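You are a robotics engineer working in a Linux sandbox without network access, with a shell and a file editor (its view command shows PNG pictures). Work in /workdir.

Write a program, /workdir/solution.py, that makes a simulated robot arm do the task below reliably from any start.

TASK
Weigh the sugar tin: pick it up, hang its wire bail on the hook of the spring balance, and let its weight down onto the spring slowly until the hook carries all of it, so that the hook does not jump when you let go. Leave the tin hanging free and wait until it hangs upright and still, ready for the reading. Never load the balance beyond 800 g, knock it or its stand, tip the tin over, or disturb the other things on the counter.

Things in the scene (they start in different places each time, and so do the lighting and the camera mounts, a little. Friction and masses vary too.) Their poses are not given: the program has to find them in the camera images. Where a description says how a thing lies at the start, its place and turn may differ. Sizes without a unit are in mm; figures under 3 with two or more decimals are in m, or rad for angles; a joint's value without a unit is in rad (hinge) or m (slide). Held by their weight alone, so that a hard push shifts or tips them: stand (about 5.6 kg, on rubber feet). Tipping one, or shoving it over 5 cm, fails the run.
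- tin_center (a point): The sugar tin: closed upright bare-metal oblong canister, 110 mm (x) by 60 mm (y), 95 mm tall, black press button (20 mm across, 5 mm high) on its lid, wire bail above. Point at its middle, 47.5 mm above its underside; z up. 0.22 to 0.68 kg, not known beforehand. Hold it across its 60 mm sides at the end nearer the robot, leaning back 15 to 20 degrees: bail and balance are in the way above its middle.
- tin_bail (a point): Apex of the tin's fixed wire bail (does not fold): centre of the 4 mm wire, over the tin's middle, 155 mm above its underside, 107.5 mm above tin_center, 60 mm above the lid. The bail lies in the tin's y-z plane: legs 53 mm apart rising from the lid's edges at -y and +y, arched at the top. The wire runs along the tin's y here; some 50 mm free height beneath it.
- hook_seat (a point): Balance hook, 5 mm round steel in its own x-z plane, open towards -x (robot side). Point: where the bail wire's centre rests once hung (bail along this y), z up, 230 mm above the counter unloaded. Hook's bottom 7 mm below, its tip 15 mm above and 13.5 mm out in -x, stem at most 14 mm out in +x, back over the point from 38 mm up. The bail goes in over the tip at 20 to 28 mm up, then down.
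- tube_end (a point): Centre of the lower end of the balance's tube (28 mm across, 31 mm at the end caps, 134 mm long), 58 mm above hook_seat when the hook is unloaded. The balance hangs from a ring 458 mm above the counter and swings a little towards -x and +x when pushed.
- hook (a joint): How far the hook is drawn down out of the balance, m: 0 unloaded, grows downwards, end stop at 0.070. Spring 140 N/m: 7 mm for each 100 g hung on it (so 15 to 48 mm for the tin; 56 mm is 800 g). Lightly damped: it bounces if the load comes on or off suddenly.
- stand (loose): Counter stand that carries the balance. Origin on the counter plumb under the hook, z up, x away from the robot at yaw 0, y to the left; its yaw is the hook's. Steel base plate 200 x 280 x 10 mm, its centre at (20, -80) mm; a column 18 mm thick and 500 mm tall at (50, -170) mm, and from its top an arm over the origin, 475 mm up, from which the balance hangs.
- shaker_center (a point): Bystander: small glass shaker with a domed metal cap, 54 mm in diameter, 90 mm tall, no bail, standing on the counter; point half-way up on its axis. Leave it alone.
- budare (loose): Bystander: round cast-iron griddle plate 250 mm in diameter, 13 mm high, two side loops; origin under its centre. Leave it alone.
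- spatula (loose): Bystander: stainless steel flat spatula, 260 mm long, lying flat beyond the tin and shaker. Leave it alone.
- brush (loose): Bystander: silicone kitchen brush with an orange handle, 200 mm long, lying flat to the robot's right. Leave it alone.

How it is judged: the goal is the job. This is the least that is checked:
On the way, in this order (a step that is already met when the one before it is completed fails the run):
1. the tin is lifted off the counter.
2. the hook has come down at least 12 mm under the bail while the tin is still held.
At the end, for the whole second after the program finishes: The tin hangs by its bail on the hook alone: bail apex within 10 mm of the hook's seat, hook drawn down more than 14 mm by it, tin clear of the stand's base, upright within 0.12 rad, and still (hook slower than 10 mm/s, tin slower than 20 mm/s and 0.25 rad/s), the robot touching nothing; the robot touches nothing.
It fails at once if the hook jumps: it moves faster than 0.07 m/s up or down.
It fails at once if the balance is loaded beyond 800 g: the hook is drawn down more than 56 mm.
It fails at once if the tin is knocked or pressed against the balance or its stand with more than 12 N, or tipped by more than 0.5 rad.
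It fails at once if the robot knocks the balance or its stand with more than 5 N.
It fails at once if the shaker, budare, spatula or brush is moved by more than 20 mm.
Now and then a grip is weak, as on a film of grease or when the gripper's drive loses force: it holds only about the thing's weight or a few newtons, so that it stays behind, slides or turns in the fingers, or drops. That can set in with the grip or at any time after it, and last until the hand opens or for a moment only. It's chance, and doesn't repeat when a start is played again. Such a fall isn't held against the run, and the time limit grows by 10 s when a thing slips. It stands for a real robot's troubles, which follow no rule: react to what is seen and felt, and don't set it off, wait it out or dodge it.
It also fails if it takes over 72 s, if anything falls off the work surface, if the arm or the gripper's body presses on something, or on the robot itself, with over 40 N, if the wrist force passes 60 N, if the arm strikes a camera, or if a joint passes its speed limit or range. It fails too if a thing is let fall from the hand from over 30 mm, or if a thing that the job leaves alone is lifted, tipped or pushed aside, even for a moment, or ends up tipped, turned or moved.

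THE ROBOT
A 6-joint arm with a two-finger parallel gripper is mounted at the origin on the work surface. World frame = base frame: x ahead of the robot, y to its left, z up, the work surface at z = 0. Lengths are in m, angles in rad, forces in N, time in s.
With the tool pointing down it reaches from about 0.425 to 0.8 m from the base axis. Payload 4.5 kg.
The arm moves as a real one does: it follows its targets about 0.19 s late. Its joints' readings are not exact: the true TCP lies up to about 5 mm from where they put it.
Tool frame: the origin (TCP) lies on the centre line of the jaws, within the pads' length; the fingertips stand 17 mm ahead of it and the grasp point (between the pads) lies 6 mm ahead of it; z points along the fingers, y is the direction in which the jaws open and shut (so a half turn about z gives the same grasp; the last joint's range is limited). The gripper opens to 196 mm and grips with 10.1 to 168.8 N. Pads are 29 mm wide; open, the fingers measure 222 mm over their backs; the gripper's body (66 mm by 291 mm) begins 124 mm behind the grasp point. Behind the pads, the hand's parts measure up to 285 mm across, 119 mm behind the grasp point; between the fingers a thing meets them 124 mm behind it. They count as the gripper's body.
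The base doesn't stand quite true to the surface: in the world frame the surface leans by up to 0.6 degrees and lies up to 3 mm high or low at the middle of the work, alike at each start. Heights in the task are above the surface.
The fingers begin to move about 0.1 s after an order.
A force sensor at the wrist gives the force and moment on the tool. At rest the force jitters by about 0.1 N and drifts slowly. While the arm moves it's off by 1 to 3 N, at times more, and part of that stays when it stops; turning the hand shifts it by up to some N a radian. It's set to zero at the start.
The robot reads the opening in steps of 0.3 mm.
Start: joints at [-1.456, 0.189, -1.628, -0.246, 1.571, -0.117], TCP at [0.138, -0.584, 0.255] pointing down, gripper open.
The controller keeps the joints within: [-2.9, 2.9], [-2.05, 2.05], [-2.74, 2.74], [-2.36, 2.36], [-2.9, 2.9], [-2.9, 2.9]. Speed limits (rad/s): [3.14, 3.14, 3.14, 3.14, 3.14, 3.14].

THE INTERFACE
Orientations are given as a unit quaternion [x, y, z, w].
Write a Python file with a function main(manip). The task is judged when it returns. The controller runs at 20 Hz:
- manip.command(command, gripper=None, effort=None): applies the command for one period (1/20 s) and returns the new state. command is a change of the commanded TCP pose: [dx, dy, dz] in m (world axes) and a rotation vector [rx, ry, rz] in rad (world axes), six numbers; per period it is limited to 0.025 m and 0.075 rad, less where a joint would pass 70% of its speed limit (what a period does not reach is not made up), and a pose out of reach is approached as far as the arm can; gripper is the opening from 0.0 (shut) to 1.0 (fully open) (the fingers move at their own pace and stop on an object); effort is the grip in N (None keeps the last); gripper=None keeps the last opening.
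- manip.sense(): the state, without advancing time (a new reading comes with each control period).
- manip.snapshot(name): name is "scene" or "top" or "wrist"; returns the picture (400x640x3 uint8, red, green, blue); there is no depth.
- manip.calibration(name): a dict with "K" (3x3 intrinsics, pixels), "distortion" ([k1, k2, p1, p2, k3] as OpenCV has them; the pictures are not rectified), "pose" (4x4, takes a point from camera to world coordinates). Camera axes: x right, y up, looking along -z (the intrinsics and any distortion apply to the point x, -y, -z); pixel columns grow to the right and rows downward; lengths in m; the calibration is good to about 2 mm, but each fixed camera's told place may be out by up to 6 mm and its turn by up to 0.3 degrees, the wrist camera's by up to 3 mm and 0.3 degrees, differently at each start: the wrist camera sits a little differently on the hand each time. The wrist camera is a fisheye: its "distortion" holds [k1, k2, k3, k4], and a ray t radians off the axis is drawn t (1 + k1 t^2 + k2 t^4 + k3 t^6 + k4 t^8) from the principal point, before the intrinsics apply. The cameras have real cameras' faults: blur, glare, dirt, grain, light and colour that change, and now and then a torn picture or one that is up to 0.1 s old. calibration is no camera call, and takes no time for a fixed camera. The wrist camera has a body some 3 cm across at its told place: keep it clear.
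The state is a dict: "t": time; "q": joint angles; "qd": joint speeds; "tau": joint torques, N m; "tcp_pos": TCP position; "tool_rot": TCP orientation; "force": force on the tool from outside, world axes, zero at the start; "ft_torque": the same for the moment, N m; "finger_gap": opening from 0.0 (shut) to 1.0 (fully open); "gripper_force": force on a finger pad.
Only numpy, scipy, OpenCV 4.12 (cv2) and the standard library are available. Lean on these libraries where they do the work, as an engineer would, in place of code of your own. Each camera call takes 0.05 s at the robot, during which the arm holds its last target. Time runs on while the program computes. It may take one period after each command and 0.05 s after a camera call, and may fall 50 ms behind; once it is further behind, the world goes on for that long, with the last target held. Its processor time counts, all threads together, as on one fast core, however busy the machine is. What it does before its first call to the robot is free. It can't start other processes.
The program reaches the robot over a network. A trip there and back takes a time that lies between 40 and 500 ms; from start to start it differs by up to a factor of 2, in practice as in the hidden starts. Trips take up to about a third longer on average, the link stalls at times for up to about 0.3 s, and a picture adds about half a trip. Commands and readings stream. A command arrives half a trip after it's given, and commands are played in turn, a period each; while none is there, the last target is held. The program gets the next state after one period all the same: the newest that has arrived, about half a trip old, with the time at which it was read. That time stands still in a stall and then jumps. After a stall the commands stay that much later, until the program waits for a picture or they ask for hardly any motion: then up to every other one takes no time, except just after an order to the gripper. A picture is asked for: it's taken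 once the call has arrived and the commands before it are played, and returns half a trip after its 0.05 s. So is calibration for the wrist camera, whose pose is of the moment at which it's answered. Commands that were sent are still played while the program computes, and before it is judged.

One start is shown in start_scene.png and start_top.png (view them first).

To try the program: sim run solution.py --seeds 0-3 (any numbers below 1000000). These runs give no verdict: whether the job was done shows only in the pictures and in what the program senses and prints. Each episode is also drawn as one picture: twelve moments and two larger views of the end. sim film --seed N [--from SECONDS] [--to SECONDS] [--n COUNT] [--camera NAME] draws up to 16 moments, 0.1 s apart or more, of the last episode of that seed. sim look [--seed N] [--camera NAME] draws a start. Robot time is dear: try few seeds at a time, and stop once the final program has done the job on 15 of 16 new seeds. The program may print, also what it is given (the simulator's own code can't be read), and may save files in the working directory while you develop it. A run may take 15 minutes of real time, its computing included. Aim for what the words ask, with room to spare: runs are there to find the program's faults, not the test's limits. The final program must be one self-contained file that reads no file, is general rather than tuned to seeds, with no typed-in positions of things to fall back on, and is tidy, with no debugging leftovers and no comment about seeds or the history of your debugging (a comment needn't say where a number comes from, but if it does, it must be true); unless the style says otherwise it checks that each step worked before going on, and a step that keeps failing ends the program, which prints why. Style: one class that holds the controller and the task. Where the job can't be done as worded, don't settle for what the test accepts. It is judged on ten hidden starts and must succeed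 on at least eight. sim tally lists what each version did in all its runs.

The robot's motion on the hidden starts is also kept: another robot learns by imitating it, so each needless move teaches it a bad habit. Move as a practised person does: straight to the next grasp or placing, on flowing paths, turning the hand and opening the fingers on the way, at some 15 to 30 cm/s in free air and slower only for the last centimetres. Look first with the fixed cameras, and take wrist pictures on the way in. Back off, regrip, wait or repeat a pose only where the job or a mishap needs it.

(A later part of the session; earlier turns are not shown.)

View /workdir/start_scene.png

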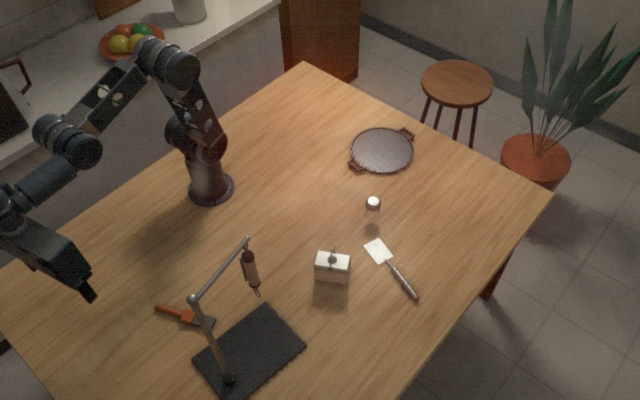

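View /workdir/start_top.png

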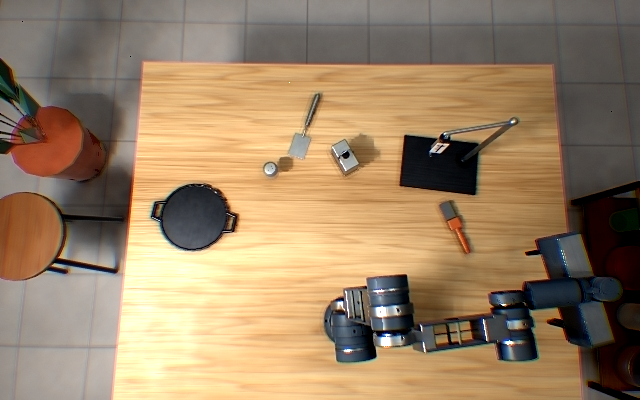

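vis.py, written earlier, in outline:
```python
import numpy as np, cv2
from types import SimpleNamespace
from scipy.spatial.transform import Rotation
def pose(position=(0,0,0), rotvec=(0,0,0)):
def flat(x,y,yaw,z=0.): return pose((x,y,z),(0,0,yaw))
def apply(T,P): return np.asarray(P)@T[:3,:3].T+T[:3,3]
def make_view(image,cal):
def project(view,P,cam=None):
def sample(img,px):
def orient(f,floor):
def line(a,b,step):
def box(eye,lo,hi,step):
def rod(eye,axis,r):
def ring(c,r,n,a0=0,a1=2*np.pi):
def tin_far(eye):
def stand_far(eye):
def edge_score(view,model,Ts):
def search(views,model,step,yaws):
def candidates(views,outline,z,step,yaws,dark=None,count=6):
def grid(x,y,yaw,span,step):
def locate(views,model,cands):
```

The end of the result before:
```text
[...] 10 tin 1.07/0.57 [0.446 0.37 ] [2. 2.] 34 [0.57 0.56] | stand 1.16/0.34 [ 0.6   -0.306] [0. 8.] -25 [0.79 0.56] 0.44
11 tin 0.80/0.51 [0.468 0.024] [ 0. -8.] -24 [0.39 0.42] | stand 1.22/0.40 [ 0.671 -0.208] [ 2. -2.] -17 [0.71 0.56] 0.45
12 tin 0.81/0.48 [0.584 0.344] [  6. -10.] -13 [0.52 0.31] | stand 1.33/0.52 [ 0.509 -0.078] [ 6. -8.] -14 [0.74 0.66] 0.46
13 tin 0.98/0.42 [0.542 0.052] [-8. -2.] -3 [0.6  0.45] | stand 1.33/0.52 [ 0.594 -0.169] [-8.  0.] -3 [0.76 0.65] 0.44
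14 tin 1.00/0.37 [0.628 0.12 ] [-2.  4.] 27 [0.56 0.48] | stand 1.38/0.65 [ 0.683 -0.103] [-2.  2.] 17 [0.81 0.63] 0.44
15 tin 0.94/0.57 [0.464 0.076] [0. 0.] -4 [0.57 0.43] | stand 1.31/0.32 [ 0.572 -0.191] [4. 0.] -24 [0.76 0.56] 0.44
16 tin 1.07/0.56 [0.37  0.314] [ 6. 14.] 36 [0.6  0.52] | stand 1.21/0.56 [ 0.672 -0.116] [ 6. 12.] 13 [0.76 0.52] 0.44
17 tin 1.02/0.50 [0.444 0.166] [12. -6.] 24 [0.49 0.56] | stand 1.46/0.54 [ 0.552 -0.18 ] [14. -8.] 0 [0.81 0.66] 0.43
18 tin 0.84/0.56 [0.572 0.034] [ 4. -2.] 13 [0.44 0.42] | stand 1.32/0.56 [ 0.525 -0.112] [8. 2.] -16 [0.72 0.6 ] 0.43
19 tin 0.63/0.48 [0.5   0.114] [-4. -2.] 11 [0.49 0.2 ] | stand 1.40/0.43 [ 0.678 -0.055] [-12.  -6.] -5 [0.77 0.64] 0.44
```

```bash
cd /workdir; cat > probe2.py <<'E'
import numpy as np, pickle
def main(m):
    L=[]
    def go(d,n,g=None):
        for k in range(n):
            w=(1-np.cos(2*np.pi*(k+.5)/n))/n
            s=m.command(np.array(d,float)*w,gripper=g); L.append((np.array(d)*w,s))
    m.sense()
    go([-.14,.12,.08,0,0,.3],24,0.5)
    go([0]*6,14)
    go([0,0,-.01,0,0,0],20)
    go([0]*6,10)
    go([0,0,-.04,0,0,0],40)
    go([0]*6,10)
    go([0.05,-.08,-.1,-.3,.2,0],24,0.3)
    go([0]*6,10)
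    go([0.0,.05,.1,0,-.4,-.5],24)
    go([0]*6,14)
    pickle.dump(L,open('d/kin.pk','wb'))
E
sim run probe2.py --seeds 0
cat > k.py <<'E'
import numpy as np,pickle
np.set_printoptions(precision=3,suppress=True,linewidth=200)
L=pickle.load(open('d/kin.pk','rb'))
c=L[0][1]['tcp_pos'].copy()
for k,(d,s) in enumerate(L):
    c=c+d[:3]
    if k%2==0: print('%.2f'%s['t'],c*1e3,(s['tcp_pos']*1e3).round(1),s['q'],s['force'].round(2),s['ft_torque'],round(s['finger_gap'],3))
E
python3 k.py
```

```text
seed 0: ran (10.87 s)
  peaks (forces smoothed over 0.04 s; joint_speed as a share of its limit): {'wrist_N': 2.07, 'joint_speed': 0.5}
seed 0 drawn, picture: /workdir/pics/film_22_0.png
1 run
0.01 [ 137.764 -583.492  254.978] [ 137.8 -583.5  254.9] [-1.456  0.189 -1.629 -0.246  1.571 -0.117] [-0.09 -0.02  0.08] [ 0.     0.002 -0.002] 0.999
0.11 [ 136.114 -582.079  255.92 ] [ 137.8 -583.5  255. ] [-1.456  0.189 -1.629 -0.246  1.571 -0.117] [-0.03  0.05  0.02] [ 0.003  0.004 -0.002] 0.999
0.22 [ 130.231 -577.036  259.282] [ 137.8 -583.5  255.2] [-1.456  0.188 -1.629 -0.246  1.571 -0.117] [-0.08 -0.   -0.52] [-0.017 -0.002 -0.009] 0.955
0.27 [ 118.564 -567.036  265.949] [ 137.6 -583.4  255.7] [-1.456  0.187 -1.629 -0.246  1.571 -0.118] [ 0.65 -0.8  -0.29] [-0.067 -0.072 -0.002] 0.905
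0.41 [ 101.114 -552.079  275.92 ] [ 132.8 -579.3  258.4] [-1.464  0.172 -1.638 -0.24   1.571 -0.137] [-0.44 -0.24 -0.19] [-0.005 -0.006 -0.001] 0.747
0.52 [  79.43  -533.492  288.311] [ 125.4 -573.1  262.7] [-1.475  0.149 -1.652 -0.23   1.571 -0.164] [ 1.31 -1.03 -1.48] [-0.125 -0.138 -0.002] 0.625
0.61 [  56.197 -513.578  301.587] [ 114.4 -563.9  268.8] [-1.493  0.116 -1.67  -0.215  1.571 -0.205] [ 0.42 -0.99 -0.96] [-0.135 -0.157 -0.012] 0.529
0.71 [  34.513 -494.992  313.978] [  97.2 -549.6  278.8] [-1.522  0.065 -1.694 -0.188  1.571 -0.27 ] [-0.61 -1.26 -0.2 ] [-0.09  -0.097 -0.007] 0.504
0.81 [  17.063 -480.035  323.95 ] [  76.3 -532.2  291. ] [-1.559  0.004 -1.718 -0.151  1.571 -0.351] [-1.33 -0.62 -0.58] [-0.032 -0.017 -0.004] 0.5
0.91 [   5.396 -470.035  330.616] [  54.3 -513.8  303.8] [-1.602 -0.058 -1.737 -0.109  1.571 -0.44 ] [-1.03 -0.4  -0.93] [ 0.028  0.064 -0.001] 0.5
1.01 [  -0.487 -464.992  333.978] [  34.2 -496.5  315.4] [-1.643 -0.113 -1.749 -0.067  1.571 -0.524] [-0.76  1.26  0.06] [0.09  0.132 0.002] 0.5
1.11 [  -2.137 -463.578  334.921] [  18.2 -482.5  324.7] [-1.679 -0.155 -1.755 -0.031  1.571 -0.594] [-1.56  1.57  0.39] [0.127 0.162 0.009] 0.5
1.21 [  -2.186 -463.535  334.949] [   7.4 -472.8  330.9] [-1.704 -0.183 -1.757 -0.006  1.571 -0.643] [-0.95  1.93  0.3 ] [0.123 0.146 0.009] 0.5
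1.32 [  -2.186 -463.535  334.949] [   1.2 -467.2  334.2] [-1.719 -0.198 -1.758  0.009  1.571 -0.672] [-2.07  0.81  0.19] [0.096 0.115 0.006] 0.5
1.42 [  -2.186 -463.535  334.949] [  -1.  -465.   335.1] [-1.724 -0.203 -1.758  0.015  1.571 -0.682] [-1.02  0.56 -0.45] [0.042 0.06  0.004] 0.5
1.51 [  -2.186 -463.535  334.949] [  -1.7 -464.3  335.3] [-1.726 -0.205 -1.759  0.017  1.571 -0.686] [-0.39  0.34 -0.3 ] [0.016 0.031 0.006] 0.5
1.61 [  -2.186 -463.535  334.949] [  -1.9 -464.1  335.3] [-1.726 -0.205 -1.759  0.018  1.571 -0.687] [-0.49  0.31 -0.1 ] [ 0.006  0.024 -0.001] 0.5
1.72 [  -2.186 -463.535  334.949] [  -2.  -464.   335.3] [-1.727 -0.205 -1.759  0.018  1.571 -0.688] [-0.35  0.31 -0.19] [0.006 0.021 0.001] 0.5
1.82 [  -2.186 -463.535  334.949] [  -2.1 -463.9  335.4] [-1.727 -0.206 -1.759  0.018  1.571 -0.688] [-0.37  0.16 -0.29] [-0.003  0.017  0.008] 0.5
1.91 [  -2.186 -463.535  334.943] [  -2.1 -463.9  335.4] [-1.727 -0.206 -1.759  0.018  1.571 -0.688] [-0.34  0.14 -0.27] [ 0.011  0.012 -0.004] 0.5
2.02 [  -2.186 -463.535  334.742] [  -2.1 -463.9  335.4] [-1.727 -0.206 -1.759  0.018  1.571 -0.688] [-0.36  0.21 -0.23] [0.004 0.014 0.007] 0.5
2.11 [  -2.186 -463.535  334.047] [  -2.1 -463.9  335.4] [-1.727 -0.206 -1.759  0.018  1.571 -0.688] [-0.39  0.2  -0.29] [0.006 0.018 0.005] 0.5
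2.22 [  -2.186 -463.535  332.742] [  -2.1 -463.9  335.4] [-1.727 -0.206 -1.759  0.018  1.571 -0.688] [-0.52  0.1  -0.14] [-0.004  0.023  0.   ] 0.5
2.32 [  -2.186 -463.535  330.943] [  -2.1 -463.6  334.8] [-1.727 -0.206 -1.76   0.018  1.571 -0.688] [-0.54  0.59 -0.04] [0.021 0.018 0.005] 0.5
2.41 [  -2.186 -463.535  328.955] [  -2.1 -463.7  334.1] [-1.727 -0.206 -1.762  0.015  1.571 -0.688] [-0.41  0.19 -0.31] [0.006 0.025 0.005] 0.5
2.52 [  -2.186 -463.535  327.156] [  -2.1 -463.8  332.6] [-1.727 -0.206 -1.767  0.01   1.571 -0.688] [-0.67 -0.04 -0.25] [0.001 0.018 0.   ] 0.5
2.62 [  -2.186 -463.535  325.851] [  -2.1 -463.8  330.9] [-1.727 -0.206 -1.773  0.004  1.571 -0.688] [-0.42  0.06 -0.15] [0.008 0.017 0.004] 0.5
2.72 [  -2.186 -463.535  325.156] [  -2.1 -463.9  329.1] [-1.727 -0.206 -1.779 -0.002  1.571 -0.688] [-0.43  0.52 -0.55] [-0.     0.02   0.005] 0.5
2.82 [  -2.186 -463.535  324.955] [  -2.1 -463.9  327.5] [-1.727 -0.206 -1.784 -0.007  1.571 -0.688] [-0.5   0.09 -0.24] [0.001 0.027 0.001] 0.5
2.92 [  -2.186 -463.535  324.949] [  -2.2 -463.9  326.4] [-1.727 -0.206 -1.788 -0.011  1.571 -0.688] [-0.31  0.08 -0.24] [0.001 0.019 0.001] 0.5
3.01 [  -2.186 -463.535  324.949] [  -2.1 -463.9  325.9] [-1.727 -0.206 -1.789 -0.013  1.571 -0.688] [-0.63 -0.   -0.04] [ 0.004  0.017 -0.001] 0.5
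3.12 [  -2.186 -463.535  324.949] [  -2.2 -464.   325.6] [-1.727 -0.206 -1.79  -0.014  1.571 -0.688] [-0.24  0.13 -0.19] [0.007 0.009 0.001] 0.5
3.21 [  -2.186 -463.535  324.949] [  -2.1 -463.9  325.5] [-1.727 -0.206 -1.791 -0.014  1.571 -0.688] [-0.37  0.09 -0.2 ] [0.008 0.016 0.006] 0.5
3.31 [  -2.186 -463.535  324.949] [  -2.2 -463.9  325.5] [-1.727 -0.206 -1.791 -0.014  1.571 -0.688] [-0.32  0.11 -0.18] [-0.     0.01   0.001] 0.5
3.41 [  -2.186 -463.535  324.946] [  -2.1 -464.   325.5] [-1.727 -0.206 -1.791 -0.014  1.571 -0.688] [-0.43  0.02 -0.12] [0.001 0.015 0.008] 0.5
3.51 [  -2.186 -463.535  324.842] [  -2.1 -463.9  325.5] [-1.727 -0.206 -1.791 -0.014  1.571 -0.688] [-0.33  0.21 -0.1 ] [0.004 0.009 0.004] 0.5
3.60 [  -2.186 -463.535  324.455] [  -2.1 -463.9  325.5] [-1.727 -0.206 -1.791 -0.014  1.571 -0.688] [-0.48  0.18 -0.12] [0.004 0.018 0.006] 0.5
3.72 [  -2.186 -463.535  323.627] [  -2.1 -464.   325.6] [-1.727 -0.206 -1.791 -0.014  1.571 -0.688] [-0.45  0.25 -0.07] [ 0.006  0.014 -0.   ] 0.5
3.82 [  -2.186 -463.535  322.244] [  -2.1 -463.9  325.3] [-1.727 -0.206 -1.792 -0.015  1.571 -0.688] [-0.24  0.14 -0.01] [ 0.002  0.018 -0.   ] 0.5
3.92 [  -2.186 -463.535  320.244] [  -2.1 -463.9  324.8] [-1.727 -0.206 -1.793 -0.017  1.571 -0.688] [-0.42  0.17 -0.2 ] [0.01  0.014 0.004] 0.5
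4.01 [  -2.186 -463.535  317.627] [  -2.1 -463.9  324. ] [-1.727 -0.206 -1.796 -0.019  1.571 -0.688] [-0.61  0.46  0.13] [0.014 0.018 0.005] 0.5
4.12 [  -2.186 -463.535  314.455] [  -2.1 -463.9  322.4] [-1.727 -0.206 -1.801 -0.025  1.571 -0.688] [-0.41 -0.06  0.2 ] [0.01  0.022 0.009] 0.5
4.21 [  -2.186 -463.535  310.842] [  -2.1 -463.9  320.5] [-1.727 -0.206 -1.807 -0.031  1.571 -0.688] [-0.26  0.19  0.3 ] [0.013 0.017 0.005] 0.5
4.32 [  -2.186 -463.535  306.946] [  -2.1 -463.9  317.8] [-1.727 -0.206 -1.816 -0.04   1.571 -0.688] [-0.46  0.19 -0.07] [0.002 0.022 0.004] 0.5
4.41 [  -2.186 -463.535  302.952] [  -2.1 -463.9  315. ] [-1.727 -0.206 -1.825 -0.05   1.571 -0.688] [-0.99  0.59  0.15] [0.017 0.02  0.002] 0.5
4.51 [  -2.186 -463.535  299.056] [  -2.1 -463.9  311.4] [-1.727 -0.205 -1.836 -0.061  1.571 -0.688] [-0.4   0.03  0.  ] [ 0.003  0.021 -0.   ] 0.5
4.62 [  -2.186 -463.535  295.443] [  -2.1 -463.9  307. ] [-1.727 -0.204 -1.849 -0.075  1.571 -0.688] [-0.77 -0.04  0.04] [0.011 0.027 0.003] 0.5
4.71 [  -2.186 -463.535  292.271] [  -2.1 -463.9  303.3] [-1.727 -0.203 -1.86  -0.087  1.571 -0.688] [-0.78 -0.18  0.33] [ 0.008  0.019 -0.001] 0.5
4.82 [  -2.186 -463.535  289.655] [  -2.1 -463.9  299.2] [-1.727 -0.202 -1.873 -0.1    1.571 -0.688] [-0.6   0.03 -0.29] [0.009 0.017 0.001] 0.5
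4.92 [  -2.186 -463.535  287.655] [  -2.1 -463.9  295.6] [-1.727 -0.201 -1.883 -0.112  1.571 -0.688] [-0.4   0.17  0.02] [0.007 0.013 0.007] 0.5
5.02 [  -2.186 -463.535  286.271] [  -2.1 -463.9  292.6] [-1.727 -0.2   -1.892 -0.122  1.571 -0.688] [-0.53 -0.13 -0.33] [0.001 0.029 0.002] 0.5
5.11 [  -2.186 -463.535  285.443] [  -2.1 -463.9  290.3] [-1.727 -0.199 -1.899 -0.129  1.571 -0.688] [-1.05 -0.02 -0.33] [0.001 0.028 0.004] 0.5
5.21 [  -2.186 -463.535  285.056] [  -2.1 -463.9  288.3] [-1.727 -0.198 -1.905 -0.136  1.571 -0.688] [-0.73 -0.36 -0.11] [0.002 0.027 0.004] 0.5
5.32 [  -2.186 -463.535  284.952] [  -2.1 -463.9  286.9] [-1.727 -0.197 -1.909 -0.141  1.571 -0.688] [-0.52 -0.01 -0.36] [0.002 0.018 0.002] 0.5
5.42 [  -2.186 -463.535  284.949] [  -2.1 -463.9  286.1] [-1.727 -0.197 -1.911 -0.143  1.571 -0.688] [-0.69  0.25 -0.21] [0.006 0.028 0.001] 0.5
5.50 [  -2.186 -463.535  284.949] [  -2.2 -464.   285.8] [-1.727 -0.197 -1.912 -0.145  1.571 -0.688] [-0.74 -0.04 -0.05] [0.001 0.021 0.001] 0.5
5.62 [  -2.186 -463.535  284.949] [  -2.1 -464.   285.6] [-1.727 -0.197 -1.913 -0.145  1.571 -0.688] [-0.67  0.13  0.11] [0.    0.021 0.   ] 0.5
5.71 [  -2.186 -463.535  284.949] [  -2.2 -464.   285.6] [-1.727 -0.197 -1.913 -0.145  1.571 -0.688] [-0.57 -0.04  0.09] [0.001 0.018 0.001] 0.5
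5.82 [  -2.186 -463.535  284.949] [  -2.1 -464.   285.5] [-1.727 -0.197 -1.913 -0.146  1.571 -0.688] [-0.53  0.12  0.09] [0.001 0.025 0.005] 0.5
5.92 [  -2.169 -463.564  284.914] [  -2.1 -464.   285.5] [-1.727 -0.197 -1.913 -0.146  1.571 -0.688] [-0.51  0.06  0.04] [0.007 0.023 0.005] 0.5
6.02 [  -1.58  -464.506  283.735] [  -2.1 -463.9  285.5] [-1.727 -0.197 -1.913 -0.146  1.571 -0.688] [-0.63  0.08  0.03] [ 0.     0.021 -0.003] 0.5
6.12 [   0.522 -467.868  279.533] [  -2.2 -464.   285.5] [-1.727 -0.197 -1.913 -0.146  1.571 -0.688] [-0.64  0.07  0.03] [-0.     0.026 -0.003] 0.481
6.22 [   4.688 -474.535  271.2  ] [  -2.1 -464.5  285. ] [-1.727 -0.197 -1.916 -0.151  1.57  -0.688] [-0.99 -0.43  0.56] [ 0.017  0.058 -0.004] 0.387
6.32 [  10.92  -484.506  258.735] [  -1.1 -466.4  282.8] [-1.721 -0.195 -1.928 -0.172  1.567 -0.682] [-1.79  0.12  1.3 ] [0.072 0.066 0.004] 0.313
6.42 [  18.665 -496.897  243.247] [   1.4 -470.9  277.5] [-1.709 -0.192 -1.956 -0.221  1.558 -0.67 ] [-2.42  0.74  0.53] [0.117 0.059 0.001] 0.302
6.50 [  26.962 -510.173  226.652] [   5.  -477.1  270.2] [-1.691 -0.184 -1.992 -0.289  1.545 -0.653] [-2.67  0.18  0.63] [ 0.18   0.024 -0.002] 0.3
6.61 [  34.707 -522.564  211.163] [  11.4 -488.2  256.7] [-1.66  -0.162 -2.055 -0.413  1.52  -0.624] [-1.73  0.12  0.66] [ 0.256 -0.069 -0.005] 0.3
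6.71 [  40.939 -532.536  198.699] [  18.7 -500.5  241.5] [-1.625 -0.127 -2.12  -0.557  1.49  -0.592] [0.59 0.17 1.31] [ 0.363 -0.199  0.   ] 0.3
6.82 [  45.105 -539.202  190.365] [  27.2 -514.1  224.4] [-1.585 -0.073 -2.186 -0.725  1.452 -0.558] [-0.14 -0.6  -0.76] [ 0.468 -0.324  0.011] 0.3
6.92 [  47.207 -542.564  186.163] [  34.5 -525.1  210. ] [-1.551 -0.016 -2.235 -0.87   1.418 -0.53 ] [-1.33  0.03 -0.14] [ 0.576 -0.446  0.015] 0.3
7.01 [  47.796 -543.507  184.985] [  39.9 -533.   199.5] [-1.527  0.033 -2.267 -0.978  1.391 -0.511] [-0.14 -0.47 -0.99] [ 0.662 -0.523  0.027] 0.3
7.12 [  47.814 -543.535  184.949] [  44.3 -539.   191.2] [-1.507  0.077 -2.29  -1.066  1.369 -0.496] [-0.33  0.47 -0.87] [ 0.745 -0.56   0.027] 0.3
7.22 [  47.814 -543.535  184.949] [  46.3 -541.9  187.3] [-1.498  0.099 -2.3   -1.109  1.358 -0.489] [-0.3   0.5  -1.31] [ 0.785 -0.555  0.017] 0.3
7.31 [  47.814 -543.535  184.949] [  47.2 -543.1  186. ] [-1.494  0.108 -2.304 -1.125  1.354 -0.486] [-0.26  0.01 -0.89] [ 0.787 -0.532  0.01 ] 0.3
7.42 [  47.814 -543.535  184.949] [  47.5 -543.8  185.8] [-1.492  0.111 -2.305 -1.133  1.352 -0.485] [-0.76 -0.01 -0.57] [ 0.787 -0.506  0.008] 0.3
7.52 [  47.814 -543.535  184.949] [  47.7 -543.9  185.7] [-1.492  0.112 -2.306 -1.135  1.351 -0.485] [-0.45 -0.08 -0.55] [ 0.789 -0.508  0.002] 0.3
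7.62 [  47.814 -543.517  184.985] [  47.7 -544.   185.7] [-1.491  0.112 -2.306 -1.136  1.351 -0.484] [-0.48  0.03 -0.54] [ 0.793 -0.513 -0.003] 0.3
7.71 [  47.814 -542.928  186.163] [  47.8 -544.   185.6] [-1.491  0.113 -2.306 -1.136  1.351 -0.484] [-0.49  0.04 -0.57] [ 0.796 -0.516  0.007] 0.3
7.82 [  47.814 -540.827  190.365] [  47.8 -543.9  185.6] [-1.491  0.113 -2.306 -1.136  1.351 -0.484] [-0.41  0.14 -0.57] [ 0.79  -0.506  0.005] 0.3
7.91 [  47.814 -536.66   198.699] [  47.8 -543.7  185.5] [-1.491  0.112 -2.306 -1.134  1.351 -0.482] [-0.31  0.11 -0.48] [ 0.758 -0.529  0.021] 0.3
8.02 [  47.814 -530.428  211.163] [  48.1 -541.8  186.8] [-1.494  0.101 -2.304 -1.118  1.358 -0.471] [-0.49 -0.5  -1.79] [ 0.804 -0.545  0.025] 0.3
8.11 [  47.814 -522.684  226.652] [  48.1 -539.6  191.8] [-1.501  0.079 -2.299 -1.088  1.372 -0.449] [-0.33 -0.45 -0.95] [ 0.759 -0.509  0.033] 0.3
8.20 [  47.814 -514.386  243.247] [  48.  -535.8  199.7] [-1.514  0.045 -2.29  -1.04   1.394 -0.413] [-1.03  0.03 -1.26] [ 0.736 -0.455  0.029] 0.3
8.31 [  47.814 -506.642  258.735] [  47.9 -529.5  212.9] [-1.535 -0.01  -2.274 -0.962  1.433 -0.355] [-0.28 -0.91 -1.39] [ 0.699 -0.358  0.02 ] 0.3
8.41 [  47.814 -500.41   271.2  ] [  47.9 -522.4  227.9] [-1.559 -0.068 -2.255 -0.881  1.477 -0.291] [-0.14 -0.63 -0.31] [ 0.691 -0.248  0.016] 0.3
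8.51 [  47.814 -496.243  279.533] [  47.8 -514.8  243.7] [-1.587 -0.126 -2.235 -0.799  1.524 -0.226] [-0.59  1.55 -0.23] [ 0.689 -0.131 -0.005] 0.3
8.61 [  47.814 -494.142  283.735] [  47.7 -507.6  258.4] [-1.613 -0.176 -2.217 -0.728  1.567 -0.168] [-0.27 -1.06 -1.03] [ 0.689 -0.012 -0.009] 0.3
8.70 [  47.814 -493.553  284.914] [  47.8 -502.1  269.3] [-1.633 -0.212 -2.204 -0.678  1.6   -0.124] [-0.36 -0.59  0.84] [ 0.705  0.066 -0.016] 0.3
8.82 [  47.814 -493.535  284.949] [  47.8 -497.4  278.6] [-1.651 -0.242 -2.192 -0.635  1.628 -0.088] [-0.12  0.64 -0.4 ] [ 0.712  0.127 -0.012] 0.3
8.91 [  47.814 -493.535  284.949] [  47.9 -495.3  282.4] [-1.658 -0.254 -2.188 -0.618  1.641 -0.072] [-0.02 -0.25  0.22] [ 0.706  0.137 -0.   ] 0.3
9.02 [  47.814 -493.535  284.949] [  47.9 -494.3  284.2] [-1.662 -0.26  -2.185 -0.609  1.647 -0.065] [-0.05 -0.27 -0.07] [ 0.694  0.151 -0.011] 0.3
9.11 [  47.814 -493.535  284.949] [  47.9 -494.   284.8] [-1.664 -0.261 -2.184 -0.606  1.649 -0.063] [-0.11 -0.49 -0.48] [ 0.688  0.15  -0.004] 0.3
9.21 [  47.814 -493.535  284.949] [  47.9 -493.9  285. ] [-1.664 -0.262 -2.184 -0.605  1.65  -0.062] [ 0.   -0.55 -0.56] [ 0.686  0.143 -0.   ] 0.3
9.32 [  47.814 -493.535  284.949] [  47.9 -493.9  285.2] [-1.664 -0.262 -2.184 -0.605  1.65  -0.061] [ 0.17 -0.35 -0.43] [ 0.684  0.141 -0.   ] 0.3
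9.41 [  47.814 -493.535  284.949] [  47.9 -493.9  285.3] [-1.664 -0.262 -2.184 -0.605  1.65  -0.061] [ 0.15 -0.3  -0.32] [0.682 0.144 0.   ] 0.3
```

```bash
cd /workdir; cat > k2.py <<'E'
import numpy as np,pickle
from vis import *
from scipy.optimize import least_squares
np.set_printoptions(precision=4,suppress=True,linewidth=200)
L=pickle.load(open('d/kin.pk','rb'))
Q=np.array([s['q'] for _,s in L]);P=np.array([s['tcp_pos'] for _,s in L]);R=Rotation.from_quat([s['tool_rot'] for _,s in L])
def Rq(q,sg):
    return Rotation.from_euler('z',q[:,0]),Rotation.from_euler('y',q[:,1]),Rotation.from_euler('y',-q[:,2]),Rotation.from_euler('y',q[:,3]),Rotation.from_euler(sg[0],sg[1]*q[:,4]),Rotation.from_euler(sg[2],sg[3]*q[:,5])
import itertools
best=[]
for sg in itertools.product('xz',(1,-1),'xyz',(1,-1)):
    r=Rq(Q,sg);A=r[0]*r[1]*r[2]*r[3]*r[4]*r[5];E=A.inv()*R
    best.append(((E*E[0].inv()).magnitude().max(),sg,E[0].as_matrix()))
best.sort(key=lambda b:b[0]);print(best[0],best[1][:2])
r=Rq(Q,best[0][1]);C=[Rotation.identity(len(Q))]
for x in r:C.append(C[-1]*x)
M=[c.as_matrix() for c in C]
cols=[(0,2),(1,1),(2,2),(3,0),(3,2),(4,0),(4,2),(5,0),(5,1),(5,2)]
A=np.stack([M[a][:,:,b] for a,b in cols],-1).reshape(-1,len(cols))
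x,*_=np.linalg.lstsq(A,P.ravel(),rcond=1e-5);print(list(zip(cols,x.round(4))),np.abs(A@x-P.ravel()).max())
E
python3 k2.py
```

View /workdir/pics/film_22_0.png

```text
(np.float64(1.160435356715554e-15), ('z', 1, 'y', -1), array([[-0., -1., -0.],
       [ 0.,  0., -1.],
       [ 1., -0.,  0.]])) (np.float64(0.31109210835457), ('x', 1, 'x', 1))
[((0, 2), np.float64(0.2644)), ((1, 1), np.float64(0.0701)), ((2, 2), np.float64(0.3739)), ((3, 0), np.float64(0.0)), ((3, 2), np.float64(0.3106)), ((4, 0), np.float64(0.0)), ((4, 2), np.float64(0.1122)), ((5, 0), np.float64(0.0)), ((5, 1), np.float64(-0.3006)), ((5, 2), np.float64(0.1122))] 1.2212453270876722e-15
```

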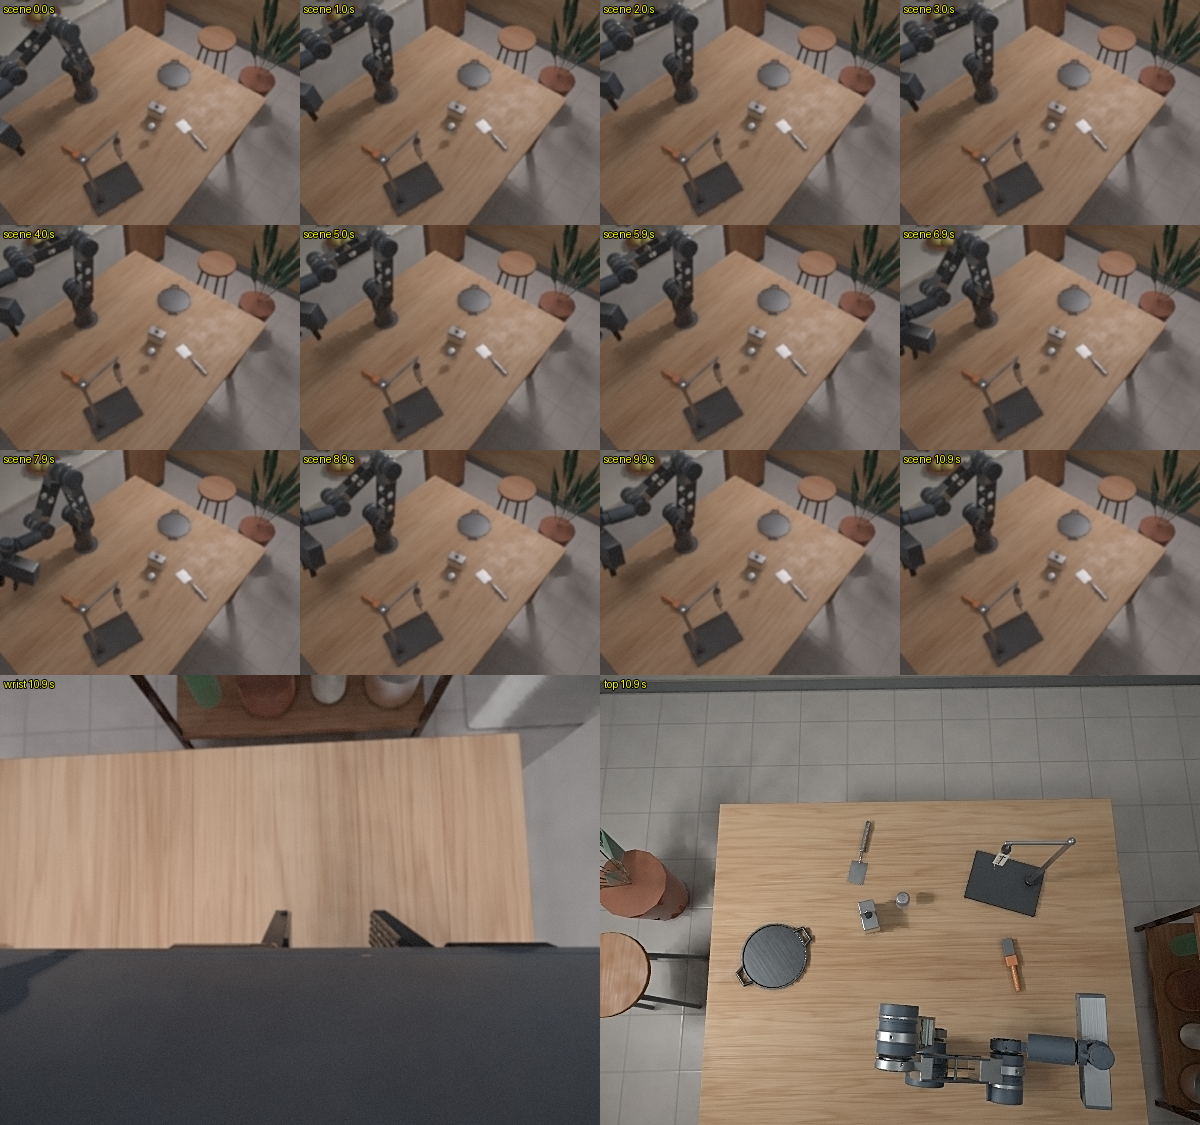

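```bash
cd /workdir; cat > kin.py <<'E'
from vis import *
from scipy.optimize import least_squares
def Ry(a): return cv2.Rodrigues(np.array([0,a,0.]))[0]
def Rz(a): return cv2.Rodrigues(np.array([0,0,a*1.]))[0]
def fk(q):
    R1=Rz(q[0]);R2=R1@Ry(q[1]);R3=R2@Ry(-q[2]);R4=R3@Ry(q[3]);R5=R4@Rz(q[4]);R6=R5@Ry(-q[5])
    p=[np.array([0,0,.2644])+.0701*R1[:,1]]
    for v in(.3739*R2[:,2],.3106*R3[:,2],.2244*R4[:,2],-.3006*R5[:,1]): p.append(p[-1]+v)
    T=np.eye(4);T[:3,:3]=R6@np.array([[0,-1,0],[0,0,-1],[1,0,0.]]);T[:3,3]=p[-1];return T,np.array(p)
def ik(T,q0=(0,0,-2.2,-.8,1.57,0)):
    f=lambda q:(lambda A:np.r_[A[:3,3]-T[:3,3],.3*cv2.Rodrigues(A[:3,:3]@T[:3,:3].T)[0].ravel()])(fk(q)[0])
    r=least_squares(f,q0);return r.x,np.abs(r.fun).max()
def grip(lean,x=-.04,z=.07):
    T=np.eye(4);T[:3,:3]=Ry(-lean)@np.diag([1,-1,-1]);T[:3,3]=np.array([x,0,z])-.006*T[:3,2];return T
if __name__=='__main__':
    import pickle
    np.set_printoptions(precision=2,suppress=True,linewidth=200)
    C=pickle.load(open('d/coarse.pk','rb'))
    for i,(t,s) in C.items():
        print(i,'r %.3f'%np.hypot(*t[:2]),end=' ')
        for l in(15,19):
            q,e=ik(flat(*t)@grip(np.radians(l)));print(q,'%.3f'%e,end=' | ')
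        q,e=ik(flat(*s)@pose((-.05,0,.1))@grip(np.radians(19)));print('r %.3f'%np.hypot(*s[:2]),q,'%.3f'%e)
    for z in(.07,.15,.25,.3,.35,.4):
      for l in(0,10,18):
        print(z,l,[ (r,ik(flat(r,0,0)@grip(np.radians(l),0,z))[0][1:4]) for r in(.36,.40,.44)])
E
python3 kin.py
```

```text
0 r 0.523 [ 0.25  0.36 -2.62 -1.67  1.57  0.  ] 0.000 | [ 0.25  0.47 -2.68 -1.91  1.57  0.  ] 0.000 | r 0.672 [-0.58  0.19 -2.27 -1.21  1.66 -0.27] 0.000
1 r 0.667 [ 0.33  0.54 -2.1  -1.3   1.45  0.45] 0.000 | [ 0.35  0.57 -2.15 -1.45  1.42  0.46] 0.000 | r 0.627 [-0.47  0.09 -2.31 -1.05  1.81 -0.81] 0.000
2 r 0.555 [ 0.71  0.37 -2.42 -1.42  1.4   0.68] 0.000 | [ 0.74  0.43 -2.46 -1.57  1.35  0.7 ] 0.000 | r 0.694 [-0.43  0.24 -2.2  -1.19  1.67 -0.28] 0.000
3 r 0.611 [ 0.33  0.45 -2.23 -1.32  1.4   0.69] 0.000 | [ 0.36  0.49 -2.28 -1.45  1.35  0.71] 0.000 | r 0.623 [-0.48  0.07 -2.38 -1.15  1.76 -0.58] 0.000
4 r 0.534 [ 0.5   0.35 -2.51 -1.52  1.43  0.54] 0.000 | [ 0.52  0.43 -2.56 -1.7   1.39  0.56] 0.000 | r 0.677 [-0.59  0.2  -2.25 -1.2   1.68 -0.33] 0.000
5 r 0.527 [-0.21  0.36 -2.58 -1.61  1.49  0.3 ] 0.000 | [-0.2   0.45 -2.63 -1.83  1.47  0.31] 0.000 | r 0.710 [-0.58  0.27 -2.14 -1.15  1.7  -0.4 ] 0.000
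6 r 0.515 [-0.1   0.35 -2.65 -1.68  1.61 -0.13] 0.000 | [-0.1   0.47 -2.71 -1.94  1.62 -0.14] 0.000 | r 0.621 [-0.66  0.07 -2.35 -1.1   1.79 -0.72] 0.000
7 r 0.599 [ 0.33  0.44 -2.38 -1.51  1.57  0.  ] 0.000 | [ 0.33  0.51 -2.44 -1.7   1.57  0.  ] 0.000 | r 0.552 [-0.69 -0.13 -2.6  -1.2   1.71 -0.41] 0.000
8 r 0.488 [-0.24  0.33 -2.73 -1.75  1.57  0.  ] 0.000 | [-0.24  0.49 -2.8  -2.05  1.57  0.01] 0.000 | r 0.698 [-0.46  0.26 -2.07 -0.98  1.82 -0.84] 0.000
9 r 0.517 [-0.06  0.31 -2.61 -1.57  1.72 -0.58] 0.000 | [-0.09  0.39 -2.68 -1.77  1.76 -0.6 ] 0.000 | r 0.553 [-0.52 -0.14 -2.56 -1.12  1.77 -0.63] 0.000
10 r 0.581 [ 0.57  0.42 -2.43 -1.54  1.58 -0.02] 0.000 | [ 0.57  0.49 -2.5  -1.75  1.58 -0.02] 0.000 | r 0.672 [-0.62  0.19 -2.28 -1.23  1.63 -0.18] 0.000
11 r 0.468 [-0.01  0.3  -2.75 -1.72  1.47  0.39] 0.000 | [ 0.02  0.45 -2.81 -1.99  1.44  0.41] 0.000 | r 0.703 [-0.44  0.26 -2.18 -1.2   1.62 -0.14] 0.000
12 r 0.678 [ 0.54  0.56 -1.99 -1.17  1.39  0.75] 0.000 | [ 0.57  0.58 -2.04 -1.28  1.34  0.77] 0.000 | r 0.518 [-0.32 -0.23 -2.69 -1.22  1.6  -0.07] 0.000
13 r 0.540 [-0.03  0.38 -2.56 -1.63  1.57  0.02] 0.000 | [-0.03  0.47 -2.62 -1.86  1.56  0.02] 0.000 | r 0.613 [-0.54  0.05 -2.43 -1.19  1.72 -0.47] 0.000
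14 r 0.639 [-0.    0.48 -2.23 -1.37  1.69 -0.46] 0.000 | [-0.02  0.52 -2.29 -1.54  1.73 -0.47] 0.000 | r 0.689 [-0.44  0.23 -2.14 -1.05  1.79 -0.71] 0.000
15 r 0.470 [ 0.04  0.32 -2.78 -1.79  1.54  0.12] 0.000 | [ 0.05  0.51 -2.85 -2.11  1.53  0.12] 0.000 | r 0.605 [-0.45  0.04 -2.47 -1.27  1.58 -0.02] 0.000
16 r 0.492 [ 0.55  0.33 -2.72 -1.74  1.59 -0.09] 0.000 | [ 0.54  0.49 -2.79 -2.03  1.6  -0.09] 0.000 | r 0.684 [-0.44  0.22 -2.18 -1.09  1.77 -0.64] 0.000
17 r 0.479 [ 0.13  0.31 -2.76 -1.76  1.64 -0.27] 0.000 | [ 0.11  0.48 -2.84 -2.07  1.67 -0.28] 0.000 | r 0.589 [-0.63 -0.02 -2.47 -1.15  1.76 -0.61] 0.000
18 r 0.575 [-0.14  0.4  -2.45 -1.52  1.66 -0.36] 0.000 | [-0.16  0.47 -2.51 -1.72  1.69 -0.37] 0.000 | r 0.540 [-0.37 -0.15 -2.64 -1.25  1.6  -0.08] 0.000
19 r 0.511 [ 0.05  0.34 -2.66 -1.69  1.61 -0.13] 0.000 | [ 0.04  0.47 -2.73 -1.96  1.62 -0.14] 0.000 | r 0.674 [-0.23  0.2  -2.27 -1.23  1.62 -0.14] 0.000
0.07 0 [(0.36, array([-0.11, -2.67, -0.99])), (0.4, array([ 0.01, -2.57, -1.  ])), (0.44, array([ 0.11, -2.45, -0.99]))]
0.07 10 [(0.36, array([ 0.04, -2.9 , -1.54])), (0.4, array([ 0.12, -2.78, -1.5 ])), (0.44, array([ 0.19, -2.66, -1.46]))]
0.07 18 [(0.36, array([ 0.91, -3.14, -2.77])), (0.4, array([ 0.54, -2.96, -2.24])), (0.44, array([ 0.44, -2.82, -2.  ]))]
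0.15 0 [(0.36, array([-0.39, -2.48, -0.52])), (0.4, array([-0.24, -2.4 , -0.58])), (0.44, array([-0.12, -2.3 , -0.61]))]
0.15 10 [(0.36, array([-0.49, -2.68, -0.79])), (0.4, array([-0.31, -2.61, -0.9 ])), (0.44, array([-0.16, -2.52, -0.96]))]
0.15 18 [(0.36, array([-0.5 , -2.85, -1.08])), (0.4, array([-0.27, -2.78, -1.25])), (0.44, array([-0.11, -2.69, -1.31]))]
0.25 0 [(0.36, array([-0.5 , -2.19, -0.11])), (0.4, array([-0.37, -2.12, -0.18])), (0.44, array([-0.25, -2.05, -0.23]))]
0.25 10 [(0.36, array([-0.66, -2.38, -0.32])), (0.4, array([-0.51, -2.33, -0.42])), (0.44, array([-0.37, -2.27, -0.5 ]))]
0.25 18 [(0.36, array([-0.78, -2.53, -0.48])), (0.4, array([-0.6 , -2.5 , -0.63])), (0.44, array([-0.44, -2.44, -0.74]))]
0.3 0 [(0.36, array([-0.51, -2.03,  0.05])), (0.4, array([-0.39, -1.97, -0.01])), (0.44, array([-0.27, -1.9 , -0.06]))]
0.3 10 [(0.36, array([-0.67, -2.22, -0.15])), (0.4, array([-0.54, -2.18, -0.24])), (0.44, array([-0.41, -2.12, -0.31]))]
0.3 18 [(0.36, array([-0.8 , -2.37, -0.3 ])), (0.4, array([-0.65, -2.34, -0.43])), (0.44, array([-0.5 , -2.29, -0.53]))]
0.35 0 [(0.36, array([-0.49, -1.86,  0.2 ])), (0.4, array([-0.38, -1.8 ,  0.14])), (0.44, array([-0.27, -1.74,  0.1 ]))]
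0.35 10 [(0.36, array([-0.66, -2.05,  0.  ])), (0.4, array([-0.54, -2.02, -0.08])), (0.44, array([-0.42, -1.96, -0.15]))]
0.35 18 [(0.36, array([-0.79, -2.21, -0.15])), (0.4, array([-0.65, -2.18, -0.27])), (0.44, array([-0.52, -2.14, -0.36]))]
0.4 0 [(0.36, array([-0.45, -1.68,  0.35])), (0.4, array([-0.35, -1.62,  0.3 ])), (0.44, array([-0.24, -1.56,  0.26]))]
0.4 10 [(0.36, array([-0.62, -1.88,  0.14])), (0.4, array([-0.51, -1.84,  0.07])), (0.44, array([-0.4 , -1.79,  0.01]))]
0.4 18 [(0.36, array([-0.76, -2.04, -0.02])), (0.4, array([-0.64, -2.02, -0.12])), (0.44, array([-0.52, -1.98, -0.2 ]))]
```

```bash
cd /workdir; cat > k3.py <<'E'
from kin import *
import pickle
np.set_printoptions(precision=0,suppress=True,linewidth=200)
C=pickle.load(open('d/coarse.pk','rb'))
bal=np.array([[0,0,z] for z in np.arange(.225,.48,.01)])
def clear(T,S):
    p=apply(inv(T)@S,bal)
    d=np.linalg.norm(np.maximum(np.abs(p-(0,0,-.164))-(.033,.146,.051),0),axis=1)
    return (d-np.where(bal[:,2]>.28,.028,.016)).min()*1e3
for i,(t,s) in C.items():
    S=flat(*s);T=flat(*t)
    print(i,'r %.3f'%np.hypot(*t[:2]),'yaw-rad %3.0f'%np.degrees(t[2]-np.arctan2(t[1],t[0])),apply(inv(T),S[:3,3])[:2]*1e3,np.array([clear(T@pose((0,0,h))@grip(np.radians(19),-.04,.075),S) for h in(0,.03,.06,.1)]), 'stand r %.3f'%np.hypot(*s[:2]))
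E
python3 k3.py
```

```text
0 r 0.523 yaw-rad  -8 [  22. -472.] [311. 309. 306. 305.] stand r 0.672
1 r 0.667 yaw-rad -28 [  38. -309.] [168. 163. 158. 156.] stand r 0.627
2 r 0.555 yaw-rad -39 [ 239. -536.] [464. 459. 457. 456.] stand r 0.694
3 r 0.611 yaw-rad -40 [ 143. -279.] [219. 212. 207. 205.] stand r 0.623
4 r 0.534 yaw-rad -33 [ 191. -507.] [413. 408. 405. 405.] stand r 0.677
5 r 0.527 yaw-rad -21 [211. -83.] [244. 237. 232. 230.] stand r 0.710
6 r 0.515 yaw-rad  -2 [  63. -243.] [133. 128. 121. 119.] stand r 0.621
7 r 0.599 yaw-rad  -7 [-190. -447.] [277. 277. 277. 277.] stand r 0.552
8 r 0.488 yaw-rad  -8 [212.  -6.] [245. 238. 233. 231.] stand r 0.698
9 r 0.517 yaw-rad  19 [ -73. -196.] [22. 22. 22. 22.] stand r 0.553
10 r 0.581 yaw-rad  -6 [-244. -646.] [482. 482. 482. 482.] stand r 0.672
11 r 0.468 yaw-rad -26 [ 278. -128.] [309. 303. 299. 298.] stand r 0.703
12 r 0.678 yaw-rad -43 [  21. -427.] [268. 265. 262. 261.] stand r 0.518
13 r 0.540 yaw-rad  -8 [  63. -217.] [118. 114. 106. 103.] stand r 0.613
14 r 0.639 yaw-rad  16 [ -53. -224.] [53. 51. 50. 50.] stand r 0.689
15 r 0.470 yaw-rad -14 [ 131. -257.] [196. 190. 184. 182.] stand r 0.605
16 r 0.492 yaw-rad  -4 [ -14. -526.] [357. 355. 354. 353.] stand r 0.684
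17 r 0.479 yaw-rad   4 [ -38. -362.] [191. 189. 188. 188.] stand r 0.589
18 r 0.575 yaw-rad  10 [ -76. -130.] [-27. -28. -28. -28.] stand r 0.540
19 r 0.511 yaw-rad  -2 [ 138. -201.] [179. 173. 167. 165.] stand r 0.674
```

```bash
cd /workdir; cat vis.py > probe3.py; cat >> probe3.py <<'E'
import pickle
def hand(p):
    T=flat(p[0],p[1],p[3],p[2])@pose(rotvec=(0,-p[4],0))@np.diag([1.,-1,-1,1]); return T
def main(m):
    from scipy.interpolate import BSpline
    L=[];pics=[]
    V=[make_view(m.snapshot(n),m.calibration(n)) for n in('top','scene')]
    for v in V: v.orient=orient(v.f,5.)
    lid=box((0,0,9),(-.055,-.03,0),(.055,.03,.095),.004); lid=np.vstack([lid[lid[:,2]>.094],ring((0,0,.1),.0105,16)])
    b,s1,s2=locate(V,tin_far,candidates(V,lid,.095,.004,np.radians(np.arange(-90,90,7.5))))
    pl=box((0,0,9),(-.1,-.14,0),(.1,.14,.01),.008); pl=pl[pl[:,2]>.009]
    c=candidates(V,pl,.01,.008,np.radians(np.arange(-60,61,4)),count=2)
    b2,u1,u2=locate(V,stand_far,[(*apply(flat(x,y,a),(-.02,.08,0))[:2],a,s) for x,y,a,s in c])
    tin=np.r_[np.mean(b[2],0),b[1]];st=np.r_[np.mean(b2[2],0),b2[1]]
    s=m.sense();R=Rotation.from_quat(s['tool_rot']).as_matrix()
    cur=[np.r_[s['tcp_pos'],np.arctan2(R[1,0],R[0,0]),0]]
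    def step(p,g=None,e=None):
        A,B=hand(cur[0]),hand(p);cur[0]=p
        s=m.command(np.r_[B[:3,3]-A[:3,3],cv2.Rodrigues(B[:3,:3]@A[:3,:3].T)[0].ravel()],gripper=g,effort=e);L.append((p,s));return s
    def go(pts,T,g=None):
        P=np.array([cur[0],*pts]);k=len(P)-1;sp=BSpline(np.r_[[0]*(k+1),[1]*(k+1)],P,k);n=int(T*20)
        for i in range(1,n+1): step(sp((1-np.cos(np.pi*i/n))/2),g)
    def hold(T,g=None,e=None):
        for _ in range(int(T*20)): step(cur[0],g,e)
    def pic(name):
        hold(.4);im=m.snapshot('wrist');pics.append((name,im,m.calibration('wrist'),m.sense(),len(L)))
    lean=np.radians(19)
    def at(o,x,z): return np.r_[apply(flat(*o),(x-.002,0,z+.0057)),o[2],lean]
    look=at(tin,-.04-.025,.078+.075)
    go([np.r_[.3,-.35,.3,-.7,.2],np.r_[.38,0,.3,0,lean],look],4,.46);pic('look')
    go([at(tin,-.04,.078)],1.2);hold(.5);pic('open');hold(1,0,80);pic('shut')
    go([at(tin,-.04,.09)],.8);hold(1);pic('lift')
    go([at(tin,-.04,.195)],1)
    go([at(st,-.17,.195),at(st,-.12,.178)],2.5);pic('h80')
    go([at(st,-.095,.178)],.7);pic('h55')
    go([at(st,-.078,.178)],.7);pic('h38');hold(.6)
    pickle.dump((L,pics,tin,st,[(v.image,v.pose) for v in V]),open('d/p3_%d.pk'%(tin[1]*1e3),'wb'));print(tin,st)
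E
sim run probe3.py --seeds 1,7,13
```

```text
seed 1: ran (20.3 s, 0.53 s of it while the program computed)
  peaks (forces smoothed over 0.04 s; joint_speed as a share of its limit): {'wrist_N': 6.66, 'joint_speed': 0.36}
  printed:
    [ 0.625       0.234      -0.13089969] [ 0.62184454 -0.07766499  0.36651914]
seed 7: ran (20.88 s, 0.53 s of it while the program computed)
  peaks (forces smoothed over 0.04 s; joint_speed as a share of its limit): {'wrist_N': 5.64, 'joint_speed': 0.32}
  printed:
    [0.539      0.261      0.33161256] [ 0.50482575 -0.22358632 -0.26179939]
seed 13: ran (20.66 s, 0.52 s of it while the program computed)
  peaks (forces smoothed over 0.04 s; joint_speed as a share of its limit): {'wrist_N': 7.26, 'joint_speed': 0.29}
  printed:
    [ 0.537       0.051      -0.01745329] [ 0.58762924 -0.16879975 -0.03490659]
seed 1 drawn, picture: /workdir/pics/film_25_1.png
seed 7 drawn, picture: /workdir/pics/film_25_7.png
seed 13 drawn, picture: /workdir/pics/film_25_13.png
3 run
```

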